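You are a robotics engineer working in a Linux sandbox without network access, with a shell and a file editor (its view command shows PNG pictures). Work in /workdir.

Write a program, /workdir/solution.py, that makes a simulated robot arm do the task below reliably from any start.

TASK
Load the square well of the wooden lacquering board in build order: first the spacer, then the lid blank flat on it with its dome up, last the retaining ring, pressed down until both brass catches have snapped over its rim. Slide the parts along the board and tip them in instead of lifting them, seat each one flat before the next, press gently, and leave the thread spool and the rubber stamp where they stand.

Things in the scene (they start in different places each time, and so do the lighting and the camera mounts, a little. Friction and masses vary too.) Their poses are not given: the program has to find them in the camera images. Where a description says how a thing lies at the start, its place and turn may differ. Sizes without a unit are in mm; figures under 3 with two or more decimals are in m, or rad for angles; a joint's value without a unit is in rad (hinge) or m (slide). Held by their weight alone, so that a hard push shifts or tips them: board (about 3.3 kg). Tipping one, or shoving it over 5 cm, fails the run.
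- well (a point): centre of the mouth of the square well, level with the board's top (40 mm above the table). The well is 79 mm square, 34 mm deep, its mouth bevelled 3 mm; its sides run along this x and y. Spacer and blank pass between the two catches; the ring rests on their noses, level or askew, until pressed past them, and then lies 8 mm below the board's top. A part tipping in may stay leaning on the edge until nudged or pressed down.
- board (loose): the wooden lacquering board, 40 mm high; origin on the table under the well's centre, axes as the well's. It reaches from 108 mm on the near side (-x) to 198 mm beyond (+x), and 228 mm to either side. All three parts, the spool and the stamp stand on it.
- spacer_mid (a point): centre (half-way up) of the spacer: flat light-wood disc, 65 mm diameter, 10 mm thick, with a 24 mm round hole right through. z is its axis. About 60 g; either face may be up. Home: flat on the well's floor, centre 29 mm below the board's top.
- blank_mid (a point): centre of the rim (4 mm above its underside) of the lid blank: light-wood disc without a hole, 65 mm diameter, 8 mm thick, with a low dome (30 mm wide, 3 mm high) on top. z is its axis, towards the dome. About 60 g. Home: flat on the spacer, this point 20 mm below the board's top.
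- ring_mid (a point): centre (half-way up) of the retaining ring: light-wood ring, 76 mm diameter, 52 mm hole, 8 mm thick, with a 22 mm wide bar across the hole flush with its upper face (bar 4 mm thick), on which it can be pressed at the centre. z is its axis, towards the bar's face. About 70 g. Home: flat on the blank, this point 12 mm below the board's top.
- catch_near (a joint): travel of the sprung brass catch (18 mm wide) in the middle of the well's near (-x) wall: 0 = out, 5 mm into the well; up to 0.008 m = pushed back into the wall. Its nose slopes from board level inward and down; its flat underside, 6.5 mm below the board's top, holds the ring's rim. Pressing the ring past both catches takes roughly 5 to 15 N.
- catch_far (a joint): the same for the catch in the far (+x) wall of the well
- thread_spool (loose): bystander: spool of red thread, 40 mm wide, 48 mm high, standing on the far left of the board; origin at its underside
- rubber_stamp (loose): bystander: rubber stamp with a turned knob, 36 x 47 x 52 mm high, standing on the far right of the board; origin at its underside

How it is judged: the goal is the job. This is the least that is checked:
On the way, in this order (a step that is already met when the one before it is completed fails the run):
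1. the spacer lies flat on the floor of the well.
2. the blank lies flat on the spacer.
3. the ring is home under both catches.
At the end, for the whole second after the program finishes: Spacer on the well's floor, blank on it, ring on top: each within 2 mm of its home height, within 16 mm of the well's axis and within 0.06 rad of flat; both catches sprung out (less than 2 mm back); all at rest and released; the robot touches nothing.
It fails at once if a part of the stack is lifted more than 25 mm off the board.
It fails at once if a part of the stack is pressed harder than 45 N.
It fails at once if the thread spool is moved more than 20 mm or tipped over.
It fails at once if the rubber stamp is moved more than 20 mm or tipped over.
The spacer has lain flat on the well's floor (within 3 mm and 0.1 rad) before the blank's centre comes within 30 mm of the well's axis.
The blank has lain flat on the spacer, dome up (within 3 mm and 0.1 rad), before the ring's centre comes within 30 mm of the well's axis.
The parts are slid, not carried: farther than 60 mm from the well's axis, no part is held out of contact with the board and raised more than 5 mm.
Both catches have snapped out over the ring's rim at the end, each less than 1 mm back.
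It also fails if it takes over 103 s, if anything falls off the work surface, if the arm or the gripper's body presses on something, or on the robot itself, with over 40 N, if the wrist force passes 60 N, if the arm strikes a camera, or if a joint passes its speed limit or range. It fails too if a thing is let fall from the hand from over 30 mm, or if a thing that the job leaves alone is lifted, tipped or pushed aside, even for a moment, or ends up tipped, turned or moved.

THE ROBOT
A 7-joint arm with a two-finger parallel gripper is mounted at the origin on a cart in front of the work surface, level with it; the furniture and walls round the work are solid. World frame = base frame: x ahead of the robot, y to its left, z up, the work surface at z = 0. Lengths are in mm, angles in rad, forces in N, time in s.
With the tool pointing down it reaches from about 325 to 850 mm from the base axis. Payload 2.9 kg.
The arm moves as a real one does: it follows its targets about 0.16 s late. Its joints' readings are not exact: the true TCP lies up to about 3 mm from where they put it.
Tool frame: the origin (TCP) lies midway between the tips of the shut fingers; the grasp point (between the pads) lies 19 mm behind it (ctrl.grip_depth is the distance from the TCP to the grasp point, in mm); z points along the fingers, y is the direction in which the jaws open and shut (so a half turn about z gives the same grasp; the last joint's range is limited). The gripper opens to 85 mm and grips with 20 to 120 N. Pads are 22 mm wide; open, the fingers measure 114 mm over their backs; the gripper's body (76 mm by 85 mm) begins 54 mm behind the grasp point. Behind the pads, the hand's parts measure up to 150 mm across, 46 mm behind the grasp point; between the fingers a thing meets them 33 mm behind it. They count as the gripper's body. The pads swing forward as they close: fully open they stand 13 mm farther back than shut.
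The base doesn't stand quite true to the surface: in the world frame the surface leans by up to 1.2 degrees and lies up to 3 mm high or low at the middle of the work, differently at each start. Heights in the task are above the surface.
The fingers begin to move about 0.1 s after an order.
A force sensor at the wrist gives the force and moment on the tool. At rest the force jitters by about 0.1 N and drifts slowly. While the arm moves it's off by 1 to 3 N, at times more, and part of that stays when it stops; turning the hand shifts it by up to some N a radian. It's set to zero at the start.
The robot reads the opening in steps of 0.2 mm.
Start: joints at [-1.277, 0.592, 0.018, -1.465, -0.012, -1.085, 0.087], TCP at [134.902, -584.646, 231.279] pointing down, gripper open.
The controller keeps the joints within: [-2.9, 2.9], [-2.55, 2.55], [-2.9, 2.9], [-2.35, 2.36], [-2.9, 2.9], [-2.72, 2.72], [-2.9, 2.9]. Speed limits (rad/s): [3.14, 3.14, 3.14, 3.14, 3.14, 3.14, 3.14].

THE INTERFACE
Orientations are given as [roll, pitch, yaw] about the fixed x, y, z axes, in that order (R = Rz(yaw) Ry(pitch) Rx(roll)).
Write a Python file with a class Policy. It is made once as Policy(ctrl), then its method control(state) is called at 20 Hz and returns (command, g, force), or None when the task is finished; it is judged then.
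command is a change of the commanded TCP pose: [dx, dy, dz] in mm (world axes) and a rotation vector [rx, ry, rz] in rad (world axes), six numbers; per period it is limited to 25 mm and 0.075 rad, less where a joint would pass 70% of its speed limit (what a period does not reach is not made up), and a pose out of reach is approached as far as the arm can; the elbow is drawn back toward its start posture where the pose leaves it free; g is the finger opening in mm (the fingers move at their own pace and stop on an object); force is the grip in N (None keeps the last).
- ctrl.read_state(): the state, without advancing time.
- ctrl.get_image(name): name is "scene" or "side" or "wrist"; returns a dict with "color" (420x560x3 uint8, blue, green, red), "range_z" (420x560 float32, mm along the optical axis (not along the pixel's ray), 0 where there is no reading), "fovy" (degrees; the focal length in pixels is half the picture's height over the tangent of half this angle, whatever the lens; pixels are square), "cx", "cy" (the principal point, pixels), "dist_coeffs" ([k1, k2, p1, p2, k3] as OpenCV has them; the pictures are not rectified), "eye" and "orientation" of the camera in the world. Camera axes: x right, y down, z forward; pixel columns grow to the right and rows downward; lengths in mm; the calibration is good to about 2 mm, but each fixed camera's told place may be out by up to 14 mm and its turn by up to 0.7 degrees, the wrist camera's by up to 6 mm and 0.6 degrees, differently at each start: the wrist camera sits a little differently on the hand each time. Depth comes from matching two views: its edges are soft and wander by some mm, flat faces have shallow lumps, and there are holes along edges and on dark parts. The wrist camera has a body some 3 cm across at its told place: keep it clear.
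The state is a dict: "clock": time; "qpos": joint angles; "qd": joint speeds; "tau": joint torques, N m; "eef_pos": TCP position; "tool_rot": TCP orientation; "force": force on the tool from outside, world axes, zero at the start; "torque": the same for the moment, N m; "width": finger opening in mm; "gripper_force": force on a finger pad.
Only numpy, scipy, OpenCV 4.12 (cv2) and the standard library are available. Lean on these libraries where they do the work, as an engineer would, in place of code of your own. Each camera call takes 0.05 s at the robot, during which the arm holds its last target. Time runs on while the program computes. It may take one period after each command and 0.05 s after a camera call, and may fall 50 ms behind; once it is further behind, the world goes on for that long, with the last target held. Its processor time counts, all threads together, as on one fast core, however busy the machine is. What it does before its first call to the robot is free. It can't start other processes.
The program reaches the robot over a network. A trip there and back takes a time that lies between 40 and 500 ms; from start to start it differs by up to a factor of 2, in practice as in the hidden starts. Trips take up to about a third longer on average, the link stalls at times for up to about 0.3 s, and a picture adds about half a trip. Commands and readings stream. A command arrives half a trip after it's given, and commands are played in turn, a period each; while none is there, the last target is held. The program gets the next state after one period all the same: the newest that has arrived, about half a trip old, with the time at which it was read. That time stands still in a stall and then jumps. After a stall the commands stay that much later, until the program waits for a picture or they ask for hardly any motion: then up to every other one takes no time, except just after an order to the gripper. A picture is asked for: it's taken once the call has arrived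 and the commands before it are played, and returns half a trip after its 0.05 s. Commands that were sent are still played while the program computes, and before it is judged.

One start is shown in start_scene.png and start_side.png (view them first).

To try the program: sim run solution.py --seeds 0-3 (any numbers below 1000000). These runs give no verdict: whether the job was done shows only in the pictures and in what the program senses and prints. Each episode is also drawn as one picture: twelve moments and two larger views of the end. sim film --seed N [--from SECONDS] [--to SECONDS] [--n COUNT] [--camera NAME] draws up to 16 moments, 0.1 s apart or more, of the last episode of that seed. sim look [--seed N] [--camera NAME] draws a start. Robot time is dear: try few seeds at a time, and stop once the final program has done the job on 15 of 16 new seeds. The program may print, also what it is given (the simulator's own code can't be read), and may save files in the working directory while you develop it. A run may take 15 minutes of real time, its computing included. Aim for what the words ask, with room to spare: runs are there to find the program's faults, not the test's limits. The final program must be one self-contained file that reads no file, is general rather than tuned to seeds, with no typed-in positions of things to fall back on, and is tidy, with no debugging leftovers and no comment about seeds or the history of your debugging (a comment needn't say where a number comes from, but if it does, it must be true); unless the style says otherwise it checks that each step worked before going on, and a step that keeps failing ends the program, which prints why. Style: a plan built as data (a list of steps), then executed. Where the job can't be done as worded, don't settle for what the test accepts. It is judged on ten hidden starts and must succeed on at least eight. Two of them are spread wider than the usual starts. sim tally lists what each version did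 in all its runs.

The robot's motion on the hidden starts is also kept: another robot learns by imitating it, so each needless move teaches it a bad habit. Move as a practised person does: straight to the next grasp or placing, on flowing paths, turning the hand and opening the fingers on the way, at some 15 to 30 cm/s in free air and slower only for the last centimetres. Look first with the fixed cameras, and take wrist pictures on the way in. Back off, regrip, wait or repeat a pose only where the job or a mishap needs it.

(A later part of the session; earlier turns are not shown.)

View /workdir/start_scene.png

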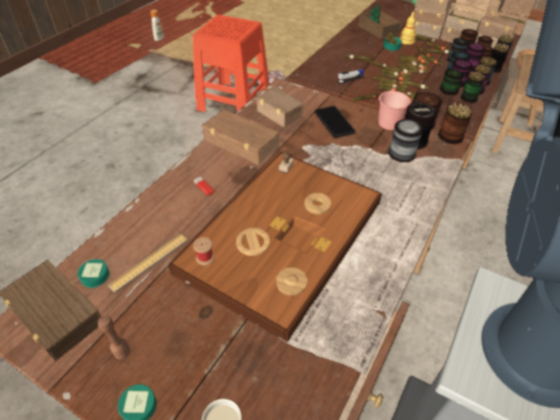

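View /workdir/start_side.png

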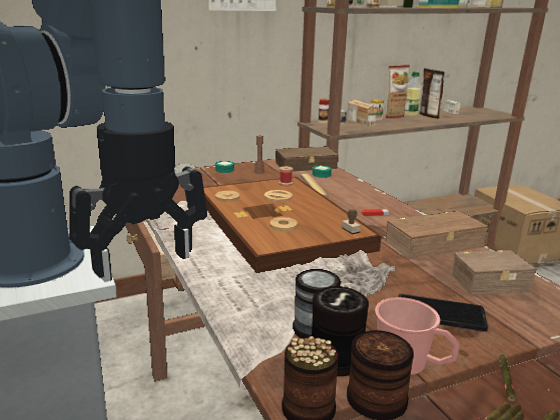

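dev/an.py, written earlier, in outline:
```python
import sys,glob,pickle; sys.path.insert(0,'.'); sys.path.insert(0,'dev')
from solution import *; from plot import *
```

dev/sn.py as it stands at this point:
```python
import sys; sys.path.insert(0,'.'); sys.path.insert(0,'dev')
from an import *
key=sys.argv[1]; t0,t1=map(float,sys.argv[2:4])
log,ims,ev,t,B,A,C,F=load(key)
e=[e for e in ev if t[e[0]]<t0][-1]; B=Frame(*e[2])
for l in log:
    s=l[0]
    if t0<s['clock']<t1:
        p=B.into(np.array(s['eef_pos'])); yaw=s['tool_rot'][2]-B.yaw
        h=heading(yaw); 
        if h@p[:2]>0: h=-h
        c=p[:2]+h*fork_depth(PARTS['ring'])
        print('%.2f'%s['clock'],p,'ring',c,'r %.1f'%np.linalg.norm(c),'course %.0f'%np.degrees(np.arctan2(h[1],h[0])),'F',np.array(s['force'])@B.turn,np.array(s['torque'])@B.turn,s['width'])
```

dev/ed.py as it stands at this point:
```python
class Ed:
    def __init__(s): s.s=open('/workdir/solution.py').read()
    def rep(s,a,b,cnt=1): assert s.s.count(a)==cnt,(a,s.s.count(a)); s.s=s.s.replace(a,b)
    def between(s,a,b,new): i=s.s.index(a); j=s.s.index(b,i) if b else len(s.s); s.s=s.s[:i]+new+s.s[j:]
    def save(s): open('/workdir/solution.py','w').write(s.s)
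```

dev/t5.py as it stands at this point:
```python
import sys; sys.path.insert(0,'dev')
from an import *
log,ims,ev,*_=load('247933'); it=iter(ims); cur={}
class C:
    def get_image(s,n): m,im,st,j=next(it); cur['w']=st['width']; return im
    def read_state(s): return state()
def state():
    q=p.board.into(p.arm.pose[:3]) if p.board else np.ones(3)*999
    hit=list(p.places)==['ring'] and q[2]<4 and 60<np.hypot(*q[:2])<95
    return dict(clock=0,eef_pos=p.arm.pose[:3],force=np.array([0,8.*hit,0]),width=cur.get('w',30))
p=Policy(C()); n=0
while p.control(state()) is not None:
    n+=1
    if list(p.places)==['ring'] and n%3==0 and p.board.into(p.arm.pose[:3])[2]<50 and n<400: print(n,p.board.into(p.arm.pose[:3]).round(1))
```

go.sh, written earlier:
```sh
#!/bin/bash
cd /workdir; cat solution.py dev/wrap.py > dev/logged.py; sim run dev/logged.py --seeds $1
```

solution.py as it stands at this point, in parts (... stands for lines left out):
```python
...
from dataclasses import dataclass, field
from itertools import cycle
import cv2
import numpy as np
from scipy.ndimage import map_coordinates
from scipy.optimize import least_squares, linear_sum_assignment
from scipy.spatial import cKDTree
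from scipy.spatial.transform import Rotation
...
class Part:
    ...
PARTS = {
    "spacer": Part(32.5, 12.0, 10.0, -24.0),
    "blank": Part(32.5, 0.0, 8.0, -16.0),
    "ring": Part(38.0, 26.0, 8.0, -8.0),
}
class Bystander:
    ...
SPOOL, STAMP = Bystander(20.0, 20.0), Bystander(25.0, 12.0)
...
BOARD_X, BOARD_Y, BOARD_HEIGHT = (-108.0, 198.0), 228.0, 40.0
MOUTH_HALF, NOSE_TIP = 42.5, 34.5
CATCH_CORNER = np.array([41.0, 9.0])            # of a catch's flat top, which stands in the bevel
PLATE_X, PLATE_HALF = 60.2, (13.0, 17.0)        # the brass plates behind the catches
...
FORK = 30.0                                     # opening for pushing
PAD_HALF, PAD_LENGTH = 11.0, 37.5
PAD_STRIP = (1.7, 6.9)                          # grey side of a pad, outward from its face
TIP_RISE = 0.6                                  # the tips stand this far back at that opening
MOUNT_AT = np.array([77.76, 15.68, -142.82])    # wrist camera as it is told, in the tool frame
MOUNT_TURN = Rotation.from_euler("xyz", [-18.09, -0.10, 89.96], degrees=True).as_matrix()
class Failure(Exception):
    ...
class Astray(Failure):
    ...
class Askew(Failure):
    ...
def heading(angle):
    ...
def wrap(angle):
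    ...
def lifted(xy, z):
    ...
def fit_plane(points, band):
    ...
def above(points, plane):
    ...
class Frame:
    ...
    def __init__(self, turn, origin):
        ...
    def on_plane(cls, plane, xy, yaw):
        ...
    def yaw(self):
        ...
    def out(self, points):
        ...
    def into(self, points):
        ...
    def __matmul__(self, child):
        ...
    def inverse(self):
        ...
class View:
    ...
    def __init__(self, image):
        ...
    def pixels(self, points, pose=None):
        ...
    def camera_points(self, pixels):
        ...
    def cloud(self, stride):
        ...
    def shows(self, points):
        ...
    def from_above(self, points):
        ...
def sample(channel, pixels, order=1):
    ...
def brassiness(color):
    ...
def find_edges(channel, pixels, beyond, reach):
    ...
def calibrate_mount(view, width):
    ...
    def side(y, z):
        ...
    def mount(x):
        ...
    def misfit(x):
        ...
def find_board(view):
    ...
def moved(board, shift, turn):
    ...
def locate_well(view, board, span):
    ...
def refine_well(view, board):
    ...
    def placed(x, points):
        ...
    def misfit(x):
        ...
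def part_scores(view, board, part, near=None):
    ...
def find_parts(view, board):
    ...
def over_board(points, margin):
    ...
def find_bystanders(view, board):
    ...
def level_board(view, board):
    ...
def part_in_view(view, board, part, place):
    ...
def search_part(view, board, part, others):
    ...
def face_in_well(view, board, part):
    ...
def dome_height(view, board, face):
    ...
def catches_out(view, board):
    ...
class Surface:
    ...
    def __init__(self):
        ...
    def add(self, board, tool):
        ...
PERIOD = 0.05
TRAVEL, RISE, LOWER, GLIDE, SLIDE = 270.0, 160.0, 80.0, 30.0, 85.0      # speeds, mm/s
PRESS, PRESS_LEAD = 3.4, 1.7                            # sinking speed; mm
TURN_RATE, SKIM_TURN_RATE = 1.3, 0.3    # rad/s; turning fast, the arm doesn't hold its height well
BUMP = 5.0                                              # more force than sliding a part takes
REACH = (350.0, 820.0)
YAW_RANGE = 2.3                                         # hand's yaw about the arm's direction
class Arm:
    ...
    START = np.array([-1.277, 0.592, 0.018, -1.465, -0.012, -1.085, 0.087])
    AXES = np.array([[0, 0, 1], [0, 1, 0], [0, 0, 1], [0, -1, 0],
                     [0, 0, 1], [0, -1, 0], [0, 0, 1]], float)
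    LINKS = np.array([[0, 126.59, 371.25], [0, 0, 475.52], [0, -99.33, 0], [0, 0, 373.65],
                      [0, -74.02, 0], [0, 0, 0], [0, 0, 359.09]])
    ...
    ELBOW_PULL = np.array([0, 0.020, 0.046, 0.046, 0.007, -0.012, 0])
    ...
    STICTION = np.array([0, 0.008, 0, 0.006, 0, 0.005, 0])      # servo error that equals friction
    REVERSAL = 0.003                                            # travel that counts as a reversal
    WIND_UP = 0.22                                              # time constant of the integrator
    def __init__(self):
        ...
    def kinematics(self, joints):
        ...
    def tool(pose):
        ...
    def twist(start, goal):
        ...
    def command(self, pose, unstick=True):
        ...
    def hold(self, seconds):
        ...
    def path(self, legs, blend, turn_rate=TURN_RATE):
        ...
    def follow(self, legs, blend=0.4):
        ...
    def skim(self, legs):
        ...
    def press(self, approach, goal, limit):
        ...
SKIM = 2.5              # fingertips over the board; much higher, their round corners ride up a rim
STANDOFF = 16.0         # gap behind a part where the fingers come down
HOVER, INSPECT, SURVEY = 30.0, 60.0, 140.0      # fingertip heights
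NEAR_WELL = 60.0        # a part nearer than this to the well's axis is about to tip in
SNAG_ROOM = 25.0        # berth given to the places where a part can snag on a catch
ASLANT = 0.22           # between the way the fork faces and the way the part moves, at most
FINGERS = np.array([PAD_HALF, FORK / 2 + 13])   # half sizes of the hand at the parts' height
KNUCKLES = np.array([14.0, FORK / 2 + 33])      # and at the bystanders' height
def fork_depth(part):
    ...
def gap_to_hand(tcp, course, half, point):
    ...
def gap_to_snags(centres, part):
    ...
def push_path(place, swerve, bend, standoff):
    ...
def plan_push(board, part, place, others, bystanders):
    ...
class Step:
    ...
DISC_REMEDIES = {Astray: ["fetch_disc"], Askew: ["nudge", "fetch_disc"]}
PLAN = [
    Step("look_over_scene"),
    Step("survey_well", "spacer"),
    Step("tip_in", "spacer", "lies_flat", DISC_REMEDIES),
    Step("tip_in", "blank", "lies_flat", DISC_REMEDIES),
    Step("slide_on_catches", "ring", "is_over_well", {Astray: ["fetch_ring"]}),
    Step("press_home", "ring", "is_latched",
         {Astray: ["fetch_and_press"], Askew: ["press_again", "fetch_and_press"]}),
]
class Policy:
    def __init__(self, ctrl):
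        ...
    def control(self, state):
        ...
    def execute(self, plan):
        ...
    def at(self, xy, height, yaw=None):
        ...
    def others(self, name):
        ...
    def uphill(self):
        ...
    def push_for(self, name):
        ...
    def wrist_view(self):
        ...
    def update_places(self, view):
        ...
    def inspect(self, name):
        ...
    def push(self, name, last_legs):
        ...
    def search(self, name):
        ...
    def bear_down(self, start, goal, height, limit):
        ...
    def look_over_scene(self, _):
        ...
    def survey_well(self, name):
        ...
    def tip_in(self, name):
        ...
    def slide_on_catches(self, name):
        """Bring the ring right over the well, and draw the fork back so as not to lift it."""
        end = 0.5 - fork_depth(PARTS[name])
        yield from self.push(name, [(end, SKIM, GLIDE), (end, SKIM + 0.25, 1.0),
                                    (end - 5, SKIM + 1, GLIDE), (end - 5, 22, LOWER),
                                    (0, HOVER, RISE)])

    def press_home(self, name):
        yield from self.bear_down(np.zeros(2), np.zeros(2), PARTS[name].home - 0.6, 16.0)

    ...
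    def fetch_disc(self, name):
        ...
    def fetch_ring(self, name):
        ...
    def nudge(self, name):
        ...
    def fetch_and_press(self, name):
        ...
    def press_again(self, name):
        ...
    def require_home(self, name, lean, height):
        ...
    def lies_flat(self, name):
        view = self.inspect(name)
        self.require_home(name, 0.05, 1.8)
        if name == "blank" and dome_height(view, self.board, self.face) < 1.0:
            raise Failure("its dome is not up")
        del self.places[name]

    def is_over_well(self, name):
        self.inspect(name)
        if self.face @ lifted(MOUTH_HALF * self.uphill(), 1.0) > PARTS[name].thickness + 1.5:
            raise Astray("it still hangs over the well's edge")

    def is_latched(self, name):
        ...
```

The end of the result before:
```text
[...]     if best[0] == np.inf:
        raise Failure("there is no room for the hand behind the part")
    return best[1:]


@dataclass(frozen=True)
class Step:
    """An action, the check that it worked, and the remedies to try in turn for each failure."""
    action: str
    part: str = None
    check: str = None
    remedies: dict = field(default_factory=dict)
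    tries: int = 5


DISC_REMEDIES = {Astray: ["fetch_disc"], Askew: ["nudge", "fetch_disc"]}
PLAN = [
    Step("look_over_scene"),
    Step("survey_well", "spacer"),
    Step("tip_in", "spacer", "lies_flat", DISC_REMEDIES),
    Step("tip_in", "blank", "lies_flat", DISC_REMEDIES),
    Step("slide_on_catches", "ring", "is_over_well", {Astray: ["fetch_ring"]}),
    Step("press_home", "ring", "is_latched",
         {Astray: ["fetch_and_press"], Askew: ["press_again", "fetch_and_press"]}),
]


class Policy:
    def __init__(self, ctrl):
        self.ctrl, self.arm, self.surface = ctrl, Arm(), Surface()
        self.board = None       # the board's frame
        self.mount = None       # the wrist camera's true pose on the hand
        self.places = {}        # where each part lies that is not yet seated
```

```bash
cd /workdir && sim run solution.py --seeds 100-103; sim tally | tail -2
```

```text
seed 100: ran (28.68 s, 0.16 s of it while the program computed)
  peaks (forces smoothed over 0.04 s; joint_speed as a share of its limit): {'wrist_N': 16.57, 'joint_speed': 0.36}
  printed:
    Done: the stack is seated and both catches hold the ring.
seed 101: ran (38.69 s, 0.12 s of it while the program computed)
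  peaks (forces smoothed over 0.04 s; joint_speed as a share of its limit): {'wrist_N': 7.97, 'joint_speed': 0.36}
  printed:
    slide_on_catches ring: it still hangs over the well's edge
    slide_on_catches ring: it still hangs over the well's edge
    Done: the stack is seated and both catches hold the ring.
seed 102: ran (34.63 s, 0.12 s of it while the program computed)
  peaks (forces smoothed over 0.04 s; joint_speed as a share of its limit): {'wrist_N': 22.84, 'joint_speed': 0.31}
  printed:
    Done: the stack is seated and both catches hold the ring.
seed 103: ran (36.28 s, 0.23 s of it while the program computed)
  peaks (forces smoothed over 0.04 s; joint_speed as a share of its limit): {'wrist_N': 6.8, 'joint_speed': 0.36}
  printed:
    Done: the stack is seated and both catches hold the ring.
seed 100 drawn, picture: /workdir/pics/film_53_100.png
seed 101 drawn, picture: /workdir/pics/film_53_101.png
seed 102 drawn, picture: /workdir/pics/film_53_102.png
seed 103 drawn, picture: /workdir/pics/film_53_103.png
4 run
version 12, dev/logged.py: 3 runs, on seeds 3,21,24; peak wrist force 11 N, highest fall 7 mm, largest shift of a thing to be left alone 0 mm
version 13, solution.py as it stands: 4 runs, on seeds 100-103; peak wrist force 23 N, highest fall 5 mm, largest shift of a thing to be left alone 0 mm
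```

View /workdir/pics/film_53_101.png

View /workdir/pics/film_53_102.png

```bash
cd /workdir && sim film --seed 101 --from 18 --to 33 --n 16 --camera wrist
```

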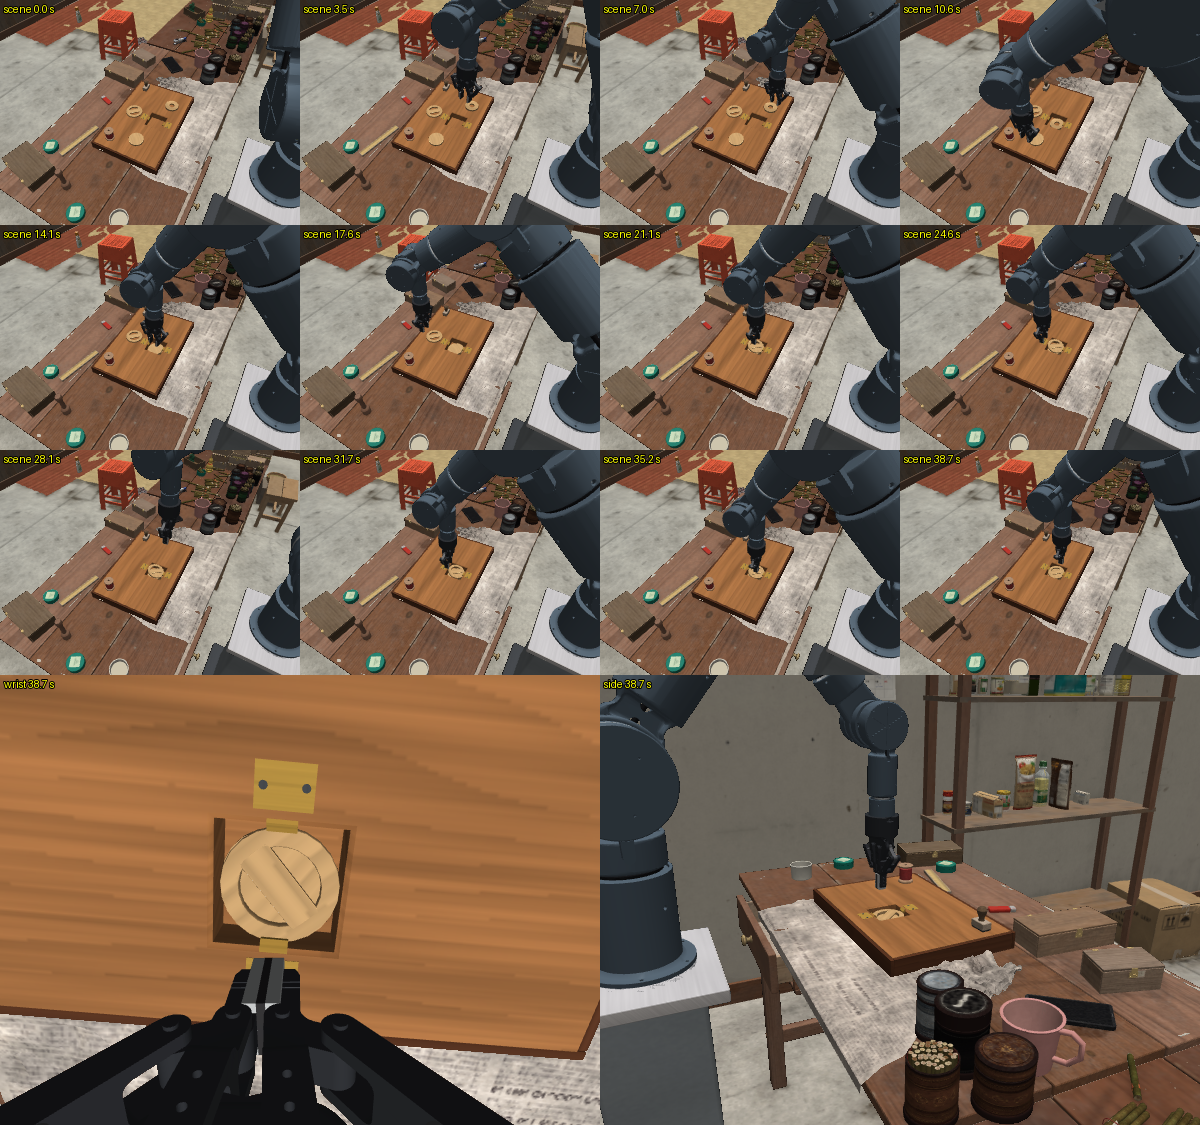

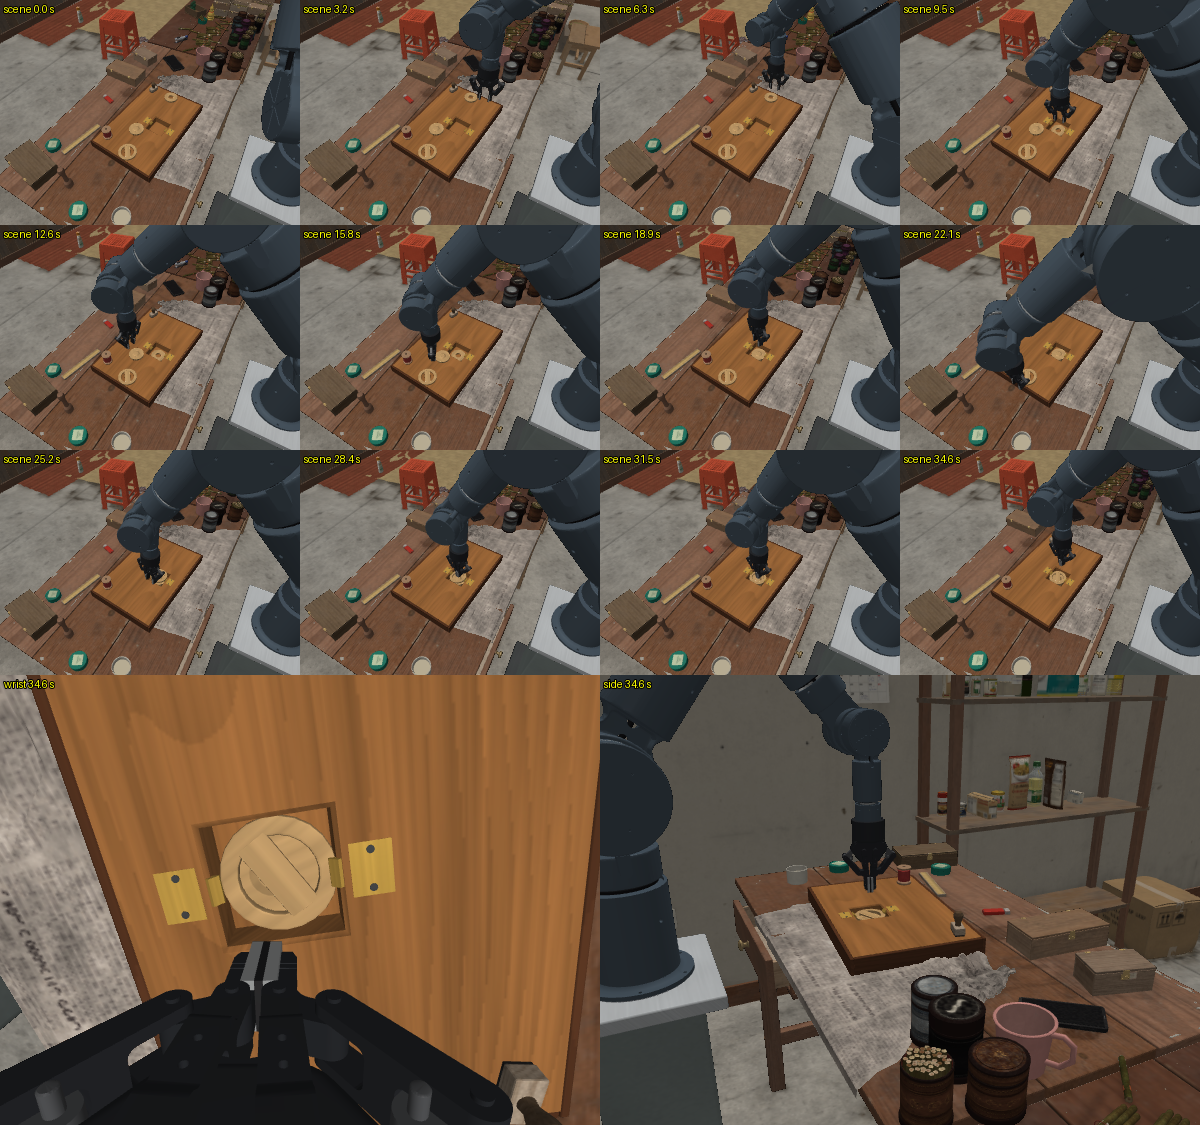

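```text
picture: /workdir/pics/part_4_101.png
```

View /workdir/pics/part_4_101.png

```bash
cd /workdir && dev/go.sh 101,102
```

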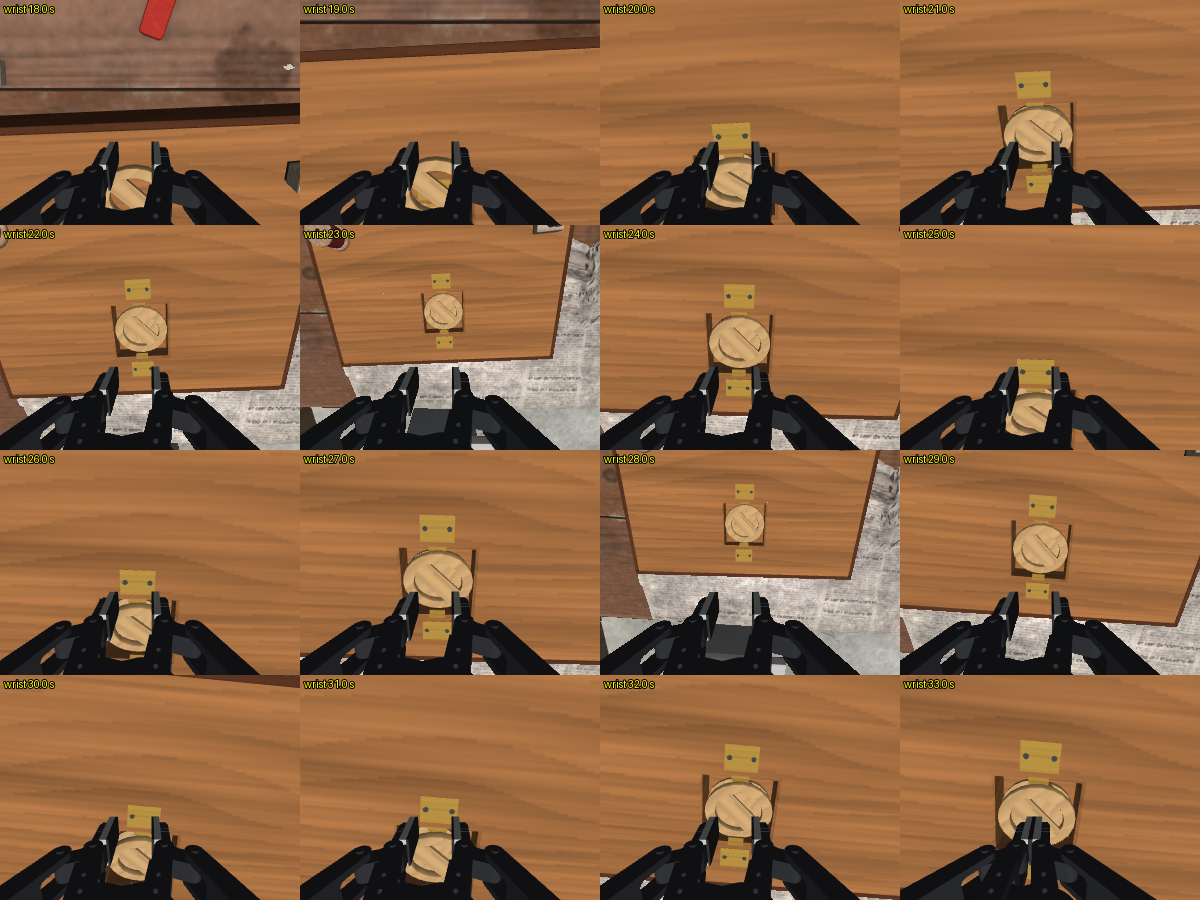

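```text
seed 101: ran (27.72 s, 0.14 s of it while the program computed)
  peaks (forces smoothed over 0.04 s; joint_speed as a share of its limit): {'wrist_N': 8.54, 'joint_speed': 0.36}
  printed:
      t=9.2 spacer face [-0.0, -0.0, -24.05] well [539.3 -16.3  36.7]
      t=14.6 blank face [0.0, 0.0, -16.06] well [539.1 -16.3  36.7]
      t=21.2 ring face [0.21, 0.02, -1.41] well [538.3 -16.3  36.5]
      t=26.3 ring face [0.0, -0.0, -8.01] well [538.3 -16.4  36.7]
    Done: the stack is seated and both catches hold the ring.
    key 230346
seed 102: ran (34.79 s, 0.13 s of it while the program computed)
  peaks (forces smoothed over 0.04 s; joint_speed as a share of its limit): {'wrist_N': 12.07, 'joint_speed': 0.31}
  printed:
      t=10.0 spacer face [0.0, -0.0, -24.24] well [517.9  19.1  37.3]
      t=19.1 blank face [-0.01, 0.0, -16.08] well [518.   19.9  37.1]
      t=26.0 ring face [-0.04, -0.01, 7.29] well [518.1  19.6  37.3]
      t=33.4 ring face [0.0, -0.0, -8.25] well [518.4  19.8  37.3]
    Done: the stack is seated and both catches hold the ring.
    key 232532
seed 101 drawn, picture: /workdir/pics/film_55_101.png
seed 102 drawn, picture: /workdir/pics/film_55_102.png
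2 run
```

```bash
cd /workdir && cat > dev/rg.py <<'E'
import sys,glob; sys.path.insert(0,'.'); sys.path.insert(0,'dev')
from an import *
keys=sys.argv[1:] or [f[13:-4] for f in sorted(glob.glob('dev/data/run_*.pkl'))]
for key in keys:
    log,ims,ev,t,B,A,C,F=load(key); op=np.array([l[0]['width'] for l in log])
    for a,b in zip(ev,ev[1:]):
        if list(a[4])!=['ring'] or b[5] is None: continue
        B=Frame(*b[2]); A=B.into(np.array([l[0]['eef_pos'] for l in log])); C=B.into(np.array([l[1][:3] for l in log]))
        i=np.arange(a[0],b[0]); m=i[(A[i,2]<4.5)&(op[i]>20)]
        if len(m)>5:
            k=m[np.linalg.norm(A[m,:2],axis=1).argmin()]; yaw=log[k][0]['tool_rot'][2]-B.yaw; h=heading(yaw); h=-h if h@A[k,:2]>0 else h
            c=A[k,:2]+h*fork_depth(PARTS['ring']); f=b[5]; mm=m[np.linalg.norm(A[m,:2],axis=1)<53]
            print(key,'entry %4.0f'%np.degrees(np.arctan2(-h[1],-h[0])),'past %.1f side %.1f z %.1f'%(c@h,c@[-h[1],h[0]],A[k,2]+.6),'face',f,'over %.1f'%(f[2]+42.5*np.hypot(*f[:2])),'Fend %.1f'%np.hypot(*F[mm,:2].T).max() if len(mm) else '')
        m=i[(A[i,2]<10)&(op[i]<5)]
        if len(m)>5:
            e=m[A[m,2]>-5.5]; print('     press: catches %.1f (xy %.1f) end %.1f zmin %.1f'%(F[e,2].max(),np.hypot(*F[e,:2].T).max(),F[m,2].max(),A[m,2].min()),b[5],'%.1fs'%(len(m)*.05))
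E
python3 dev/rg.py
```

```text
219089 entry   81 past 0.2 side 0.5 z 4.4 face [ 0.2   0.03 -1.47] over 7.0 Fend 0.8
     press: catches 4.2 (xy 0.9) end 6.3 zmin -8.3 [ 0.  -0.  -8.1] 3.9s
228505 entry  -71 past 1.3 side -0.7 z 3.2 face [-0.02 -0.    7.23] over 8.1 Fend 0.7
     press: catches 7.6 (xy 0.9) end 10.1 zmin -7.8 [ 0.   -0.   -8.23] 6.6s
229318 entry   77 past 2.1 side -0.1 z 3.2 face [-0.25 -0.01 -0.05] over 10.7 Fend 1.0
229318 entry -180 past 0.5 side -0.2 z 2.0 face [-0.19  0.01 -1.59] over 6.4 Fend 1.0
     press: catches 4.3 (xy 1.0) end 5.5 zmin -7.9 [-0.   -0.   -8.05] 4.0s
230346 entry   -2 past -0.5 side -0.0 z 2.9 face [ 0.21  0.02 -1.41] over 7.6 Fend 1.5
     press: catches 8.6 (xy 3.3) end 8.6 zmin -8.6 [ 0.   -0.   -8.01] 3.9s
232532 entry   81 past 0.7 side -0.1 z 2.7 face [-0.04 -0.01  7.29] over 9.1 Fend 0.9
     press: catches 3.5 (xy 1.1) end 12.1 zmin -7.9 [ 0.   -0.   -8.25] 6.0s
233412 entry  -74 past -10.4 side -0.1 z 2.5 face [ 0.08 -0.1   5.58] over 11.1 
233412 entry  -62 past -0.4 side -0.7 z 3.4 face [ 0.21  0.02 -1.15] over 7.7 Fend 2.2
     press: catches 6.6 (xy 1.7) end 6.6 zmin -8.6 [ 0.01 -0.   -8.  ] 4.0s
237224 entry  100 past -0.4 side -1.1 z 3.2 face [-0.25  0.   -3.96] over 6.8 Fend 1.2
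     press: catches 3.7 (xy 1.4) end 3.7 zmin -9.0 [ 0.   -0.   -8.04] 4.0s
242544 entry    3 past 0.0 side -1.7 z 4.8 face [ 0.22 -0.01 -1.58] over 7.6 Fend 0.4
243129 entry  -91 past 0.0 side 1.0 z 3.6 face [ 0.18  0.05 -1.15] over 7.0 Fend 0.6
     press: catches 3.3 (xy 1.4) end 12.3 zmin -7.9 [ 0.   -0.01 -8.04] 3.9s
247933 entry   25 past 0.5 side 1.1 z 3.7 face [ 0.21  0.04 -1.4 ] over 7.9 Fend 1.9
     press: catches 5.6 (xy 0.7) end 5.9 zmin -8.2 [-0.   -0.   -8.06] 3.9s
248090 entry  -88 past 0.3 side -0.8 z 3.4 face [-0.26  0.   -0.51] over 10.7 Fend 1.2
248090 entry  177 past 0.5 side -0.8 z 2.6 face [-0.21 -0.02 -1.54] over 7.3 Fend 0.7
     press: catches 4.9 (xy 1.2) end 8.4 zmin -7.9 [ 0.   -0.   -8.14] 4.5s
270903 entry  -34 past 0.3 side 0.1 z 2.5 face [ 0.18  0.   -1.29] over 6.3 Fend 0.7
     press: catches 4.4 (xy 2.5) end 16.4 zmin -7.6 [ 0.   -0.   -8.18] 4.7s
```

```bash
cd /workdir && python3 - <<'E'
import cv2,numpy as np
a=cv2.imread('pics/part_4_101.png')
c=[(1038,135),(438,578),(738,808),(740,342),(1040,548),(1036,815)]
o=[cv2.resize(cv2.getRectSubPix(a,(110,110),p),None,fx=4,fy=4,interpolation=cv2.INTER_CUBIC) for p in c]
cv2.imwrite('pics/v1.png',np.vstack([np.hstack(o[:3]),np.hstack(o[3:])]))
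E
python3 dev/sn.py 230346 19.2 20.6 | cut -c1-100
```

View /workdir/pics/v1.png

```text
19.22 [88.47 -3.4   2.44] ring [42.59 -1.6 ] r 42.6 course 178 F [ 0.07 -0.82  0.52] [ 0.01 -0.06 -0
19.25 [85.63 -3.3   2.43] ring [39.75 -1.5 ] r 39.8 course 178 F [-0.04 -0.09  0.57] [ 0.   -0.07 -0
19.30 [81.36 -3.13  2.41] ring [35.48 -1.33] r 35.5 course 178 F [-0.01 -0.36  0.42] [-0.   -0.06 -0
19.34 [77.84 -2.99  2.41] ring [31.97 -1.19] r 32.0 course 178 F [ 0.13 -0.43 -0.1 ] [ 0.01 -0.06 -0
19.42 [71.61 -2.76  2.43] ring [25.73 -0.96] r 25.7 course 178 F [-0.12 -0.41  0.55] [ 0.01 -0.05 -0
19.46 [68.31 -2.63  2.45] ring [22.43 -0.83] r 22.4 course 178 F [-0.31 -0.38  0.72] [ 0.01 -0.04 -0
19.52 [63.97 -2.48  2.46] ring [18.09 -0.68] r 18.1 course 178 F [-0.73 -0.67  0.02] [ 0.01  0.01 -0
19.57 [60.82 -2.34  2.48] ring [14.94 -0.53] r 14.9 course 178 F [-0.19 -0.17  0.05] [ 0.    0.02 -0
19.62 [58.67 -2.24  2.58] ring [12.79 -0.43] r 12.8 course 178 F [1.47 0.09 0.88] [ 0.02 -0.45 -0.03
19.67 [57.46 -2.13  2.96] ring [11.58 -0.34] r 11.6 course 178 F [0.77 0.25 0.88] [ 0.   -0.1  -0.01
19.72 [54.57 -2.1   2.61] ring [ 8.69 -0.3 ] r 8.7 course 178 F [-1.3  -0.41 -0.12] [-0.    0.03 -0.
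19.75 [53.13 -2.02  2.31] ring [ 7.25 -0.21] r 7.3 course 178 F [-0.39 -0.26 -0.08] [ 0.01 -0.01 -0.
19.82 [50.76 -2.03  2.08] ring [ 4.88 -0.22] r 4.9 course 178 F [-0.28 -0.2  -0.25] [ 0.   -0.01 -0.
19.87 [49.48 -1.95  1.97] ring [ 3.6  -0.14] r 3.6 course 178 F [-0.04 -0.3  -0.11] [ 0.01 -0.03 -0.
19.92 [48.14 -1.93  1.92] ring [ 2.26 -0.12] r 2.3 course 178 F [-0.49 -0.44 -0.21] [ 0.    0.01 -0.
19.97 [47.16 -1.9   2.01] ring [ 1.28 -0.09] r 1.3 course 178 F [-0.36 -0.34 -0.02] [ 0.01  0.   -0.
20.02 [46.46 -1.87  2.11] ring [ 0.58 -0.05] r 0.6 course 178 F [-0.41 -0.32 -0.03] [ 0.01  0.01 -0.
20.07 [46.15 -1.85  2.17] ring [ 0.27 -0.04] r 0.3 course 178 F [-0.2  -0.4  -0.19] [ 0.01 -0.   -0.
20.09 [46.06 -1.82  2.2 ] ring [ 0.18 -0.01] r 0.2 course 178 F [ 0.02 -0.43 -0.03] [ 0.01 -0.02 -0.
20.17 [45.63 -1.83  2.33] ring [-0.25 -0.02] r 0.2 course 178 F [-0.34 -0.33  0.07] [ 0.01 -0.   -0.
20.22 [45.51 -1.8   2.4 ] ring [-0.37  0.  ] r 0.4 course 178 F [-0.85 -0.01 -0.21] [ 0.01  0.04 -0.
20.23 [45.62 -1.81  2.48] ring [-0.26 -0.01] r 0.3 course 178 F [-1.48 -0.15 -0.16] [-0.    0.07 -0.
20.32 [49.4  -1.75  4.01] ring [3.52 0.06] r 3.5 course 178 F [0.21 0.05 0.08] [ 0.   -0.05 -0.02] 2
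20.36 [50.56 -1.82  5.16] ring [ 4.69 -0.01] r 4.7 course 178 F [ 0.46 -0.22  0.44] [ 0.01 -0.05 -0.
20.42 [50.31 -1.92  6.3 ] ring [ 4.43 -0.11] r 4.4 course 178 F [-0.29 -0.07 -0.14] [ 0.   -0.03 -0.
20.47 [49.34 -1.88  7.46] ring [ 3.47 -0.06] r 3.5 course 178 F [ 0.02  0.28 -0.79] [ 0.   -0.02 -0.
20.50 [48.56 -1.9   8.89] ring [ 2.69 -0.08] r 2.7 course 178 F [-0.05 -0.12 -1.  ] [ 0.01  0.02 -0.
20.57 [48.65 -1.89 13.38] ring [ 2.78 -0.06] r 2.8 course 178 F [-0.32  0.04 -1.  ] [ 0.02  0.   -0.
```

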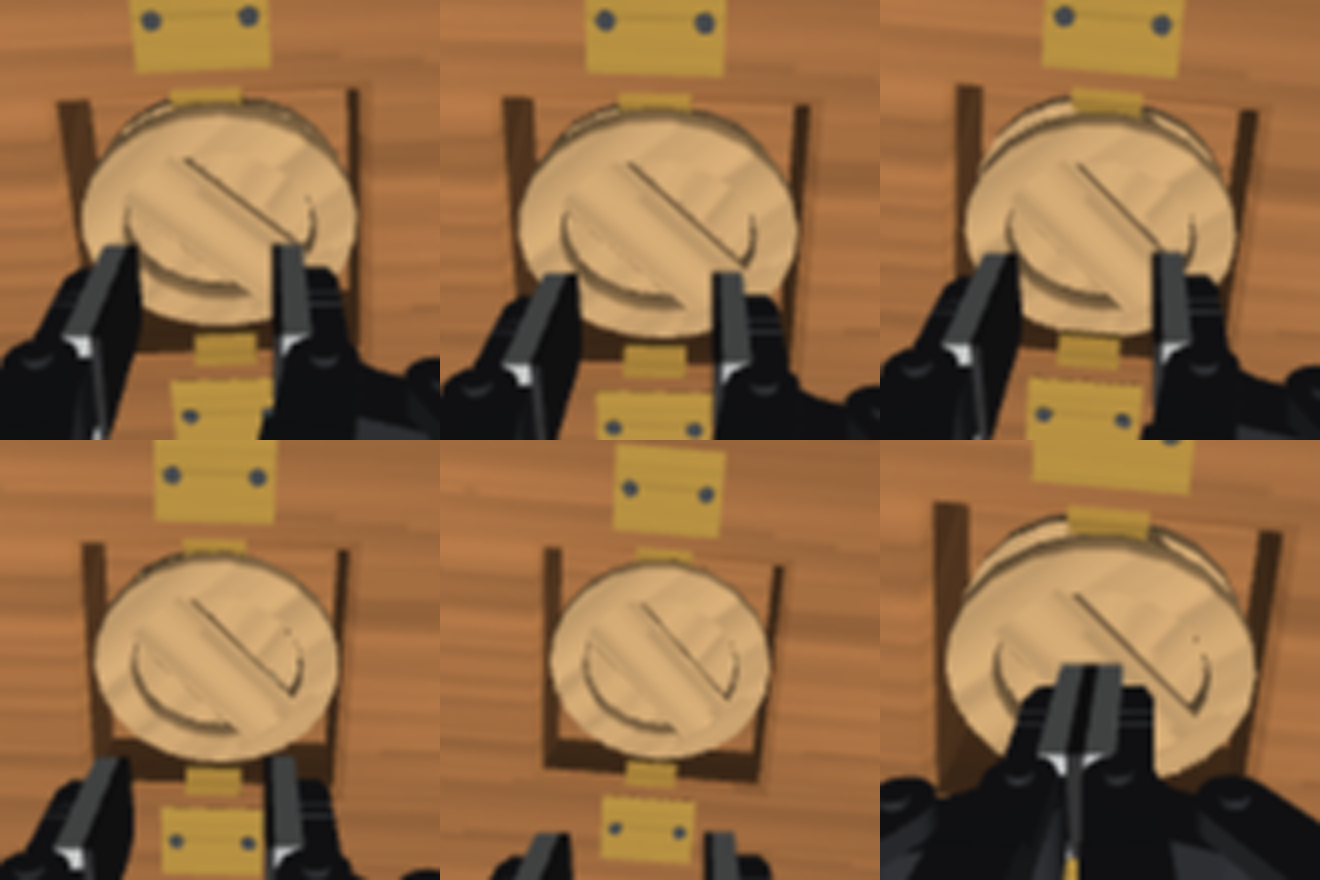

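```bash
cd /workdir && python3 - <<'E'
import sys,glob; sys.path.insert(0,'.'); sys.path.insert(0,'dev')
from an import *
print('key    '+' '.join('%5.1f'%z for z in np.arange(7,-9.1,-1)))
for key in [f[13:-4] for f in sorted(glob.glob('dev/data/run_*.pkl'))]:
    log,ims,ev,t,B,A,C,F=load(key); op=np.array([l[0]['width'] for l in log])
    i=np.arange(ev[-2][0],ev[-1][0]); m=i[(A[i,2]<10)&(op[i]<5)]
    if len(m)<5: continue
    k=m[A[m,2].argmin()]; d=m[m<=k]; f0=F[ev[-2][0]+1,2]
    print(key,' '.join('%5.1f'%(F[d[np.abs(A[d,2]-z)<.5],2].max()-f0) if (np.abs(A[d,2]-z)<.5).any() else '    -' for z in np.arange(7,-9.1,-1)),' cmd min %.1f'%C[i,2].min())
    if key in('270903','232532','243129'): print('     ',[(round(float(A[j,2]),1),round(float(F[j,2]-f0),1)) for j in range(k-14,k+5)])
E
```

```text
key      7.0   6.0   5.0   4.0   3.0   2.0   1.0   0.0  -1.0  -2.0  -3.0  -4.0  -5.0  -6.0  -7.0  -8.0  -9.0
219089  -0.6     -  -0.4  -0.5  -0.1   0.2   0.3   0.6   1.7   4.1   0.2   0.3   0.3   0.2   0.1   6.2     -  cmd min -8.6
228505   2.0   2.6   3.9   7.9   0.4   0.3   0.4   0.6   2.2   0.8   0.3   0.4   0.4   0.5   0.3  10.3     -  cmd min -8.7
229318   0.0     -  -0.3  -0.1   0.3   0.1   0.2   1.6   4.4   0.3   0.4   0.2   0.3   0.4   0.2   5.3     -  cmd min -8.6
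230346  -0.4     -   0.1  -0.0   0.1   0.0   0.1   0.3   2.0   8.6   8.6   0.3   0.4   0.3   0.5   0.2   0.6  cmd min -8.7
232532   1.9   3.5   0.1   0.3  -0.0   0.1   0.0  -0.1   2.1   2.6   0.0   0.0   0.2  -0.1  -0.1  12.1     -  cmd min -8.7
      [(-6.6, -0.2), (-6.8, -0.2), (-7.0, -0.2), (-7.2, -0.1), (-7.3, -0.1), (-7.6, -0.3), (-7.7, -0.2), (-7.8, 2.5), (-7.8, 4.7), (-7.8, 7.1), (-7.9, 7.8), (-7.9, 10.3), (-7.9, 11.2), (-7.9, 11.6), (-7.9, 12.1), (-7.9, 11.3), (-7.9, 11.1), (-7.9, 10.3), (-7.9, 7.1)]
233412  -0.6     -  -0.7  -0.5  -0.2  -0.1  -0.1   0.7   2.0   6.3   0.4  -0.1  -0.1   0.1  -0.2  -0.2   0.9  cmd min -8.7
237224     -     -  -0.3     -  -0.0     -   0.2   0.2   0.3   0.3   2.2   3.9   2.0   1.3   0.9   0.8   2.1  cmd min -8.7
242544     -  -0.0   0.0   0.3   0.3   0.4   0.5   0.9   3.4   9.0   0.4   0.3   0.3   0.6   0.4  11.5     -  cmd min -8.7
243129     -  -0.6  -0.2  -0.0   0.0  -0.1   0.2   1.5   3.2  -0.0   0.0   0.2   0.4  -0.0  -0.1  12.2     -  cmd min -8.7
      [(-6.6, -0.1), (-6.8, -0.1), (-7.0, -0.2), (-7.2, -0.2), (-7.4, -0.1), (-7.6, -0.2), (-7.8, 0.3), (-7.8, 2.5), (-7.8, 3.9), (-7.9, 6.7), (-7.9, 10.5), (-7.9, 10.1), (-7.9, 10.2), (-7.9, 12.2), (-7.9, 10.9), (-7.9, 10.6), (-7.9, 5.5), (-6.6, -1.9), (-3.3, -1.7)]
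247933     -  -0.1     -   0.2   0.1   0.4   0.3   1.4   2.7   5.8   0.4   0.4   0.5   0.4   0.4   6.1     -  cmd min -8.7
248090     -   0.1   0.4   0.2   0.2   0.6   0.8   2.3   5.2   1.2   0.7   0.7   0.7   0.7   0.7   8.7     -  cmd min -8.7
270903  -0.1     -   0.3   0.0     -   0.2   0.5   1.3   4.5   0.4   0.3   0.1   0.2   0.4   7.7  16.2     -  cmd min -8.6
      [(-7.5, 7.7), (-7.5, 9.5), (-7.5, 11.0), (-7.5, 12.3), (-7.6, 13.8), (-7.6, 13.8), (-7.6, 14.6), (-7.6, 15.6), (-7.6, 15.8), (-7.6, 15.7), (-7.6, 16.0), (-7.6, 16.1), (-7.6, 16.0), (-7.6, 16.1), (-7.6, 16.2), (-7.6, 16.4), (-7.6, 16.4), (-7.6, 16.4), (-7.6, 16.5)]
```

```bash
cd /workdir && cp solution.py dev/v13.py && python3 - <<'E'
import sys; sys.path.insert(0,'dev')
from ed import Ed
e=Ed()
e.rep('''        end = 0.5 - fork_depth(PARTS[name])
''','''        course = self.push_for(name)[1][-1]
        lag = 1.8 * np.cos(course) ** 2     # coming in over a catch it tips, and its foot trails
        end = 0.5 + lag - fork_depth(PARTS[name])
''')
e.rep('PARTS[name].home - 0.6, 16.0)','PARTS[name].home - 0.2, 16.0)')
e.rep('''        self.inspect(name)
        if self.face @ lifted(MOUTH_HALF * self.uphill(), 1.0) > PARTS[name].thickness + 1.5:
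''','''        """A ring whose high side rests on the well's edge stands higher than one on the noses."""
        self.inspect(name)
        if self.face @ lifted(50 * self.uphill(), 1.0) > PARTS[name].thickness + 2.3:
''')
e.save()
E
awk 'length>100{print FNR": "$0}' solution.py; python3 dev/t5.py | tail -1; md5sum solution.py; sim run solution.py --seeds 104-107; sim tally | tail -1
```

```text
Done: the stack is seated and both catches hold the ring.
aef5000fd145f5c1436f01123de9c095  solution.py
seed 104: ran (47.53 s, 0.05 s of it while the program computed)
  peaks (forces smoothed over 0.04 s; joint_speed as a share of its limit): {'wrist_N': 17.31, 'joint_speed': 0.47}
  printed:
    press_home ring: it lies 7.8 mm high and leans by 0.25 rad
    press_home ring: it lies 7.8 mm high and leans by 0.25 rad
    Done: the stack is seated and both catches hold the ring.
seed 105: ran (31.2 s, 0.06 s of it while the program computed)
  peaks (forces smoothed over 0.04 s; joint_speed as a share of its limit): {'wrist_N': 7.69, 'joint_speed': 0.46}
  printed:
    Done: the stack is seated and both catches hold the ring.
seed 106: ran (29.02 s, 0.06 s of it while the program computed)
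  peaks (forces smoothed over 0.04 s; joint_speed as a share of its limit): {'wrist_N': 5.86, 'joint_speed': 0.43}
  printed:
    Done: the stack is seated and both catches hold the ring.
seed 107: ran (29.85 s, 0.07 s of it while the program computed)
  peaks (forces smoothed over 0.04 s; joint_speed as a share of its limit): {'wrist_N': 11.48, 'joint_speed': 0.27}
  printed:
    Done: the stack is seated and both catches hold the ring.
seed 104 drawn, picture: /workdir/pics/film_59_104.png
seed 105 drawn, picture: /workdir/pics/film_59_105.png
seed 106 drawn, picture: /workdir/pics/film_59_106.png
seed 107 drawn, picture: /workdir/pics/film_59_107.png
4 run
version 15, solution.py as it stands: 4 runs, on seeds 104-107; peak wrist force 17 N, highest fall 7 mm, largest shift of a thing to be left alone 0 mm
```

```bash
cd /workdir && sim film --seed 104 --from 18 --to 44 --n 16 --camera wrist; ls -t pics | head -3
```

View /workdir/pics/film_59_104.png

```text
picture: /workdir/pics/part_5_104.png
part_5_104.png
film_59_107.png
film_59_106.png
```

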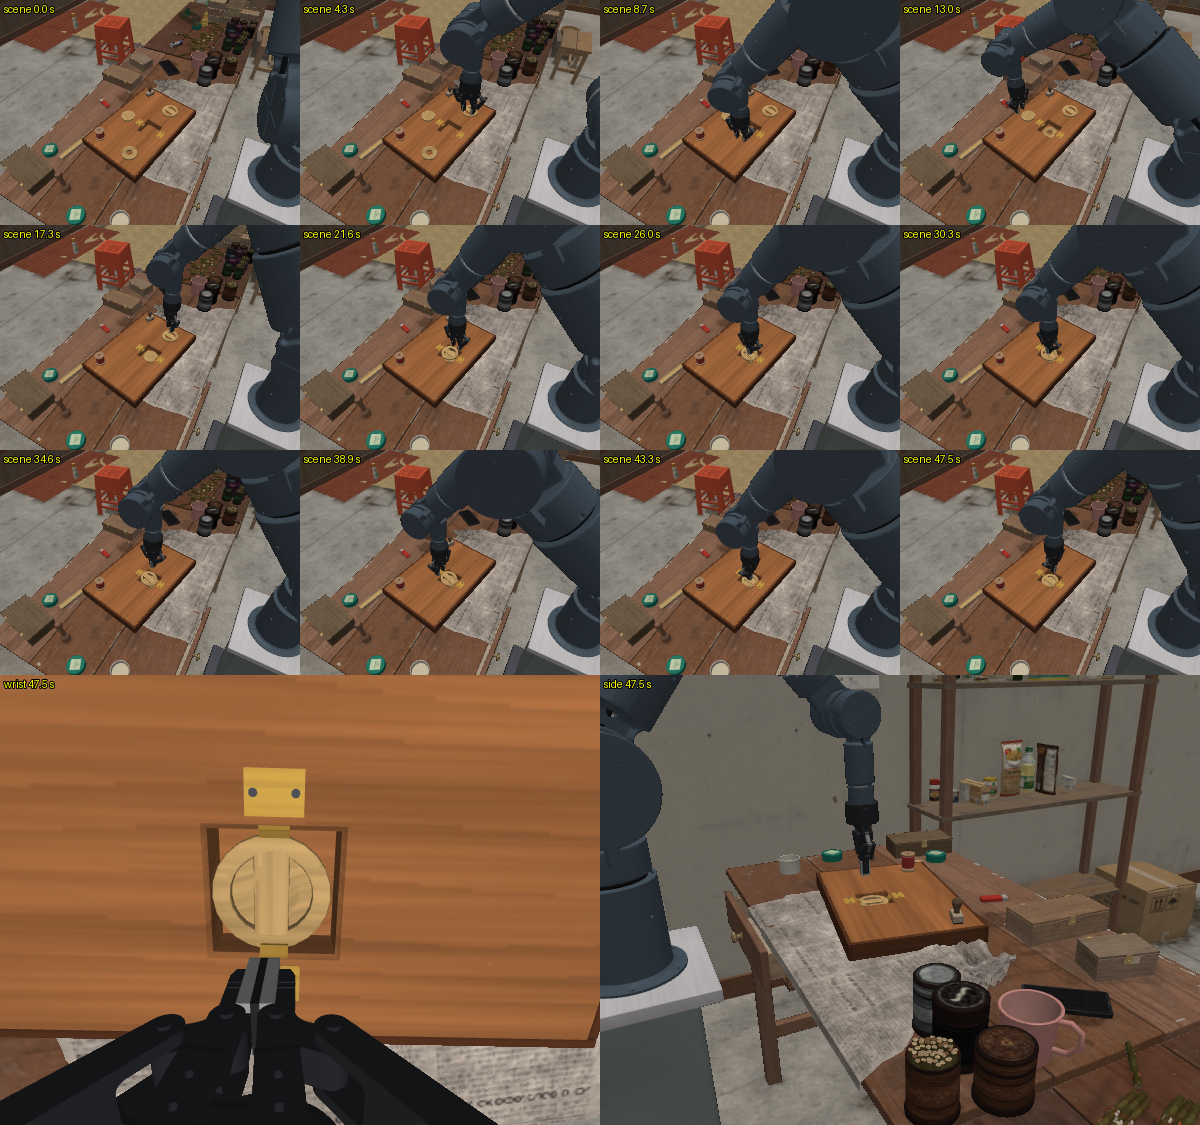

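View /workdir/pics/part_5_104.png

```bash
cd /workdir && sim film --seed 104 --from 22.5 --to 29 --n 16 --camera wrist
```

View /workdir/pics/part_6_104.png

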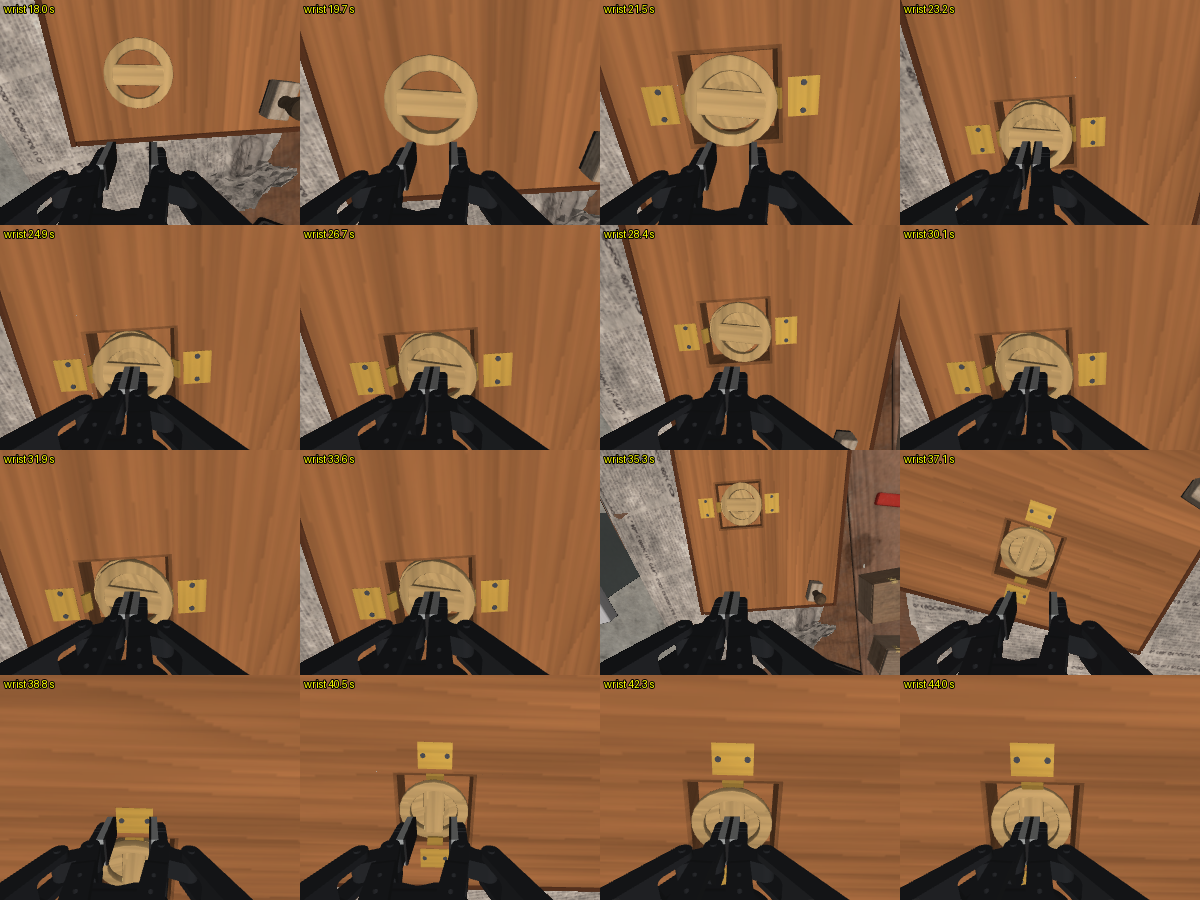

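```text
picture: /workdir/pics/part_6_104.png
```

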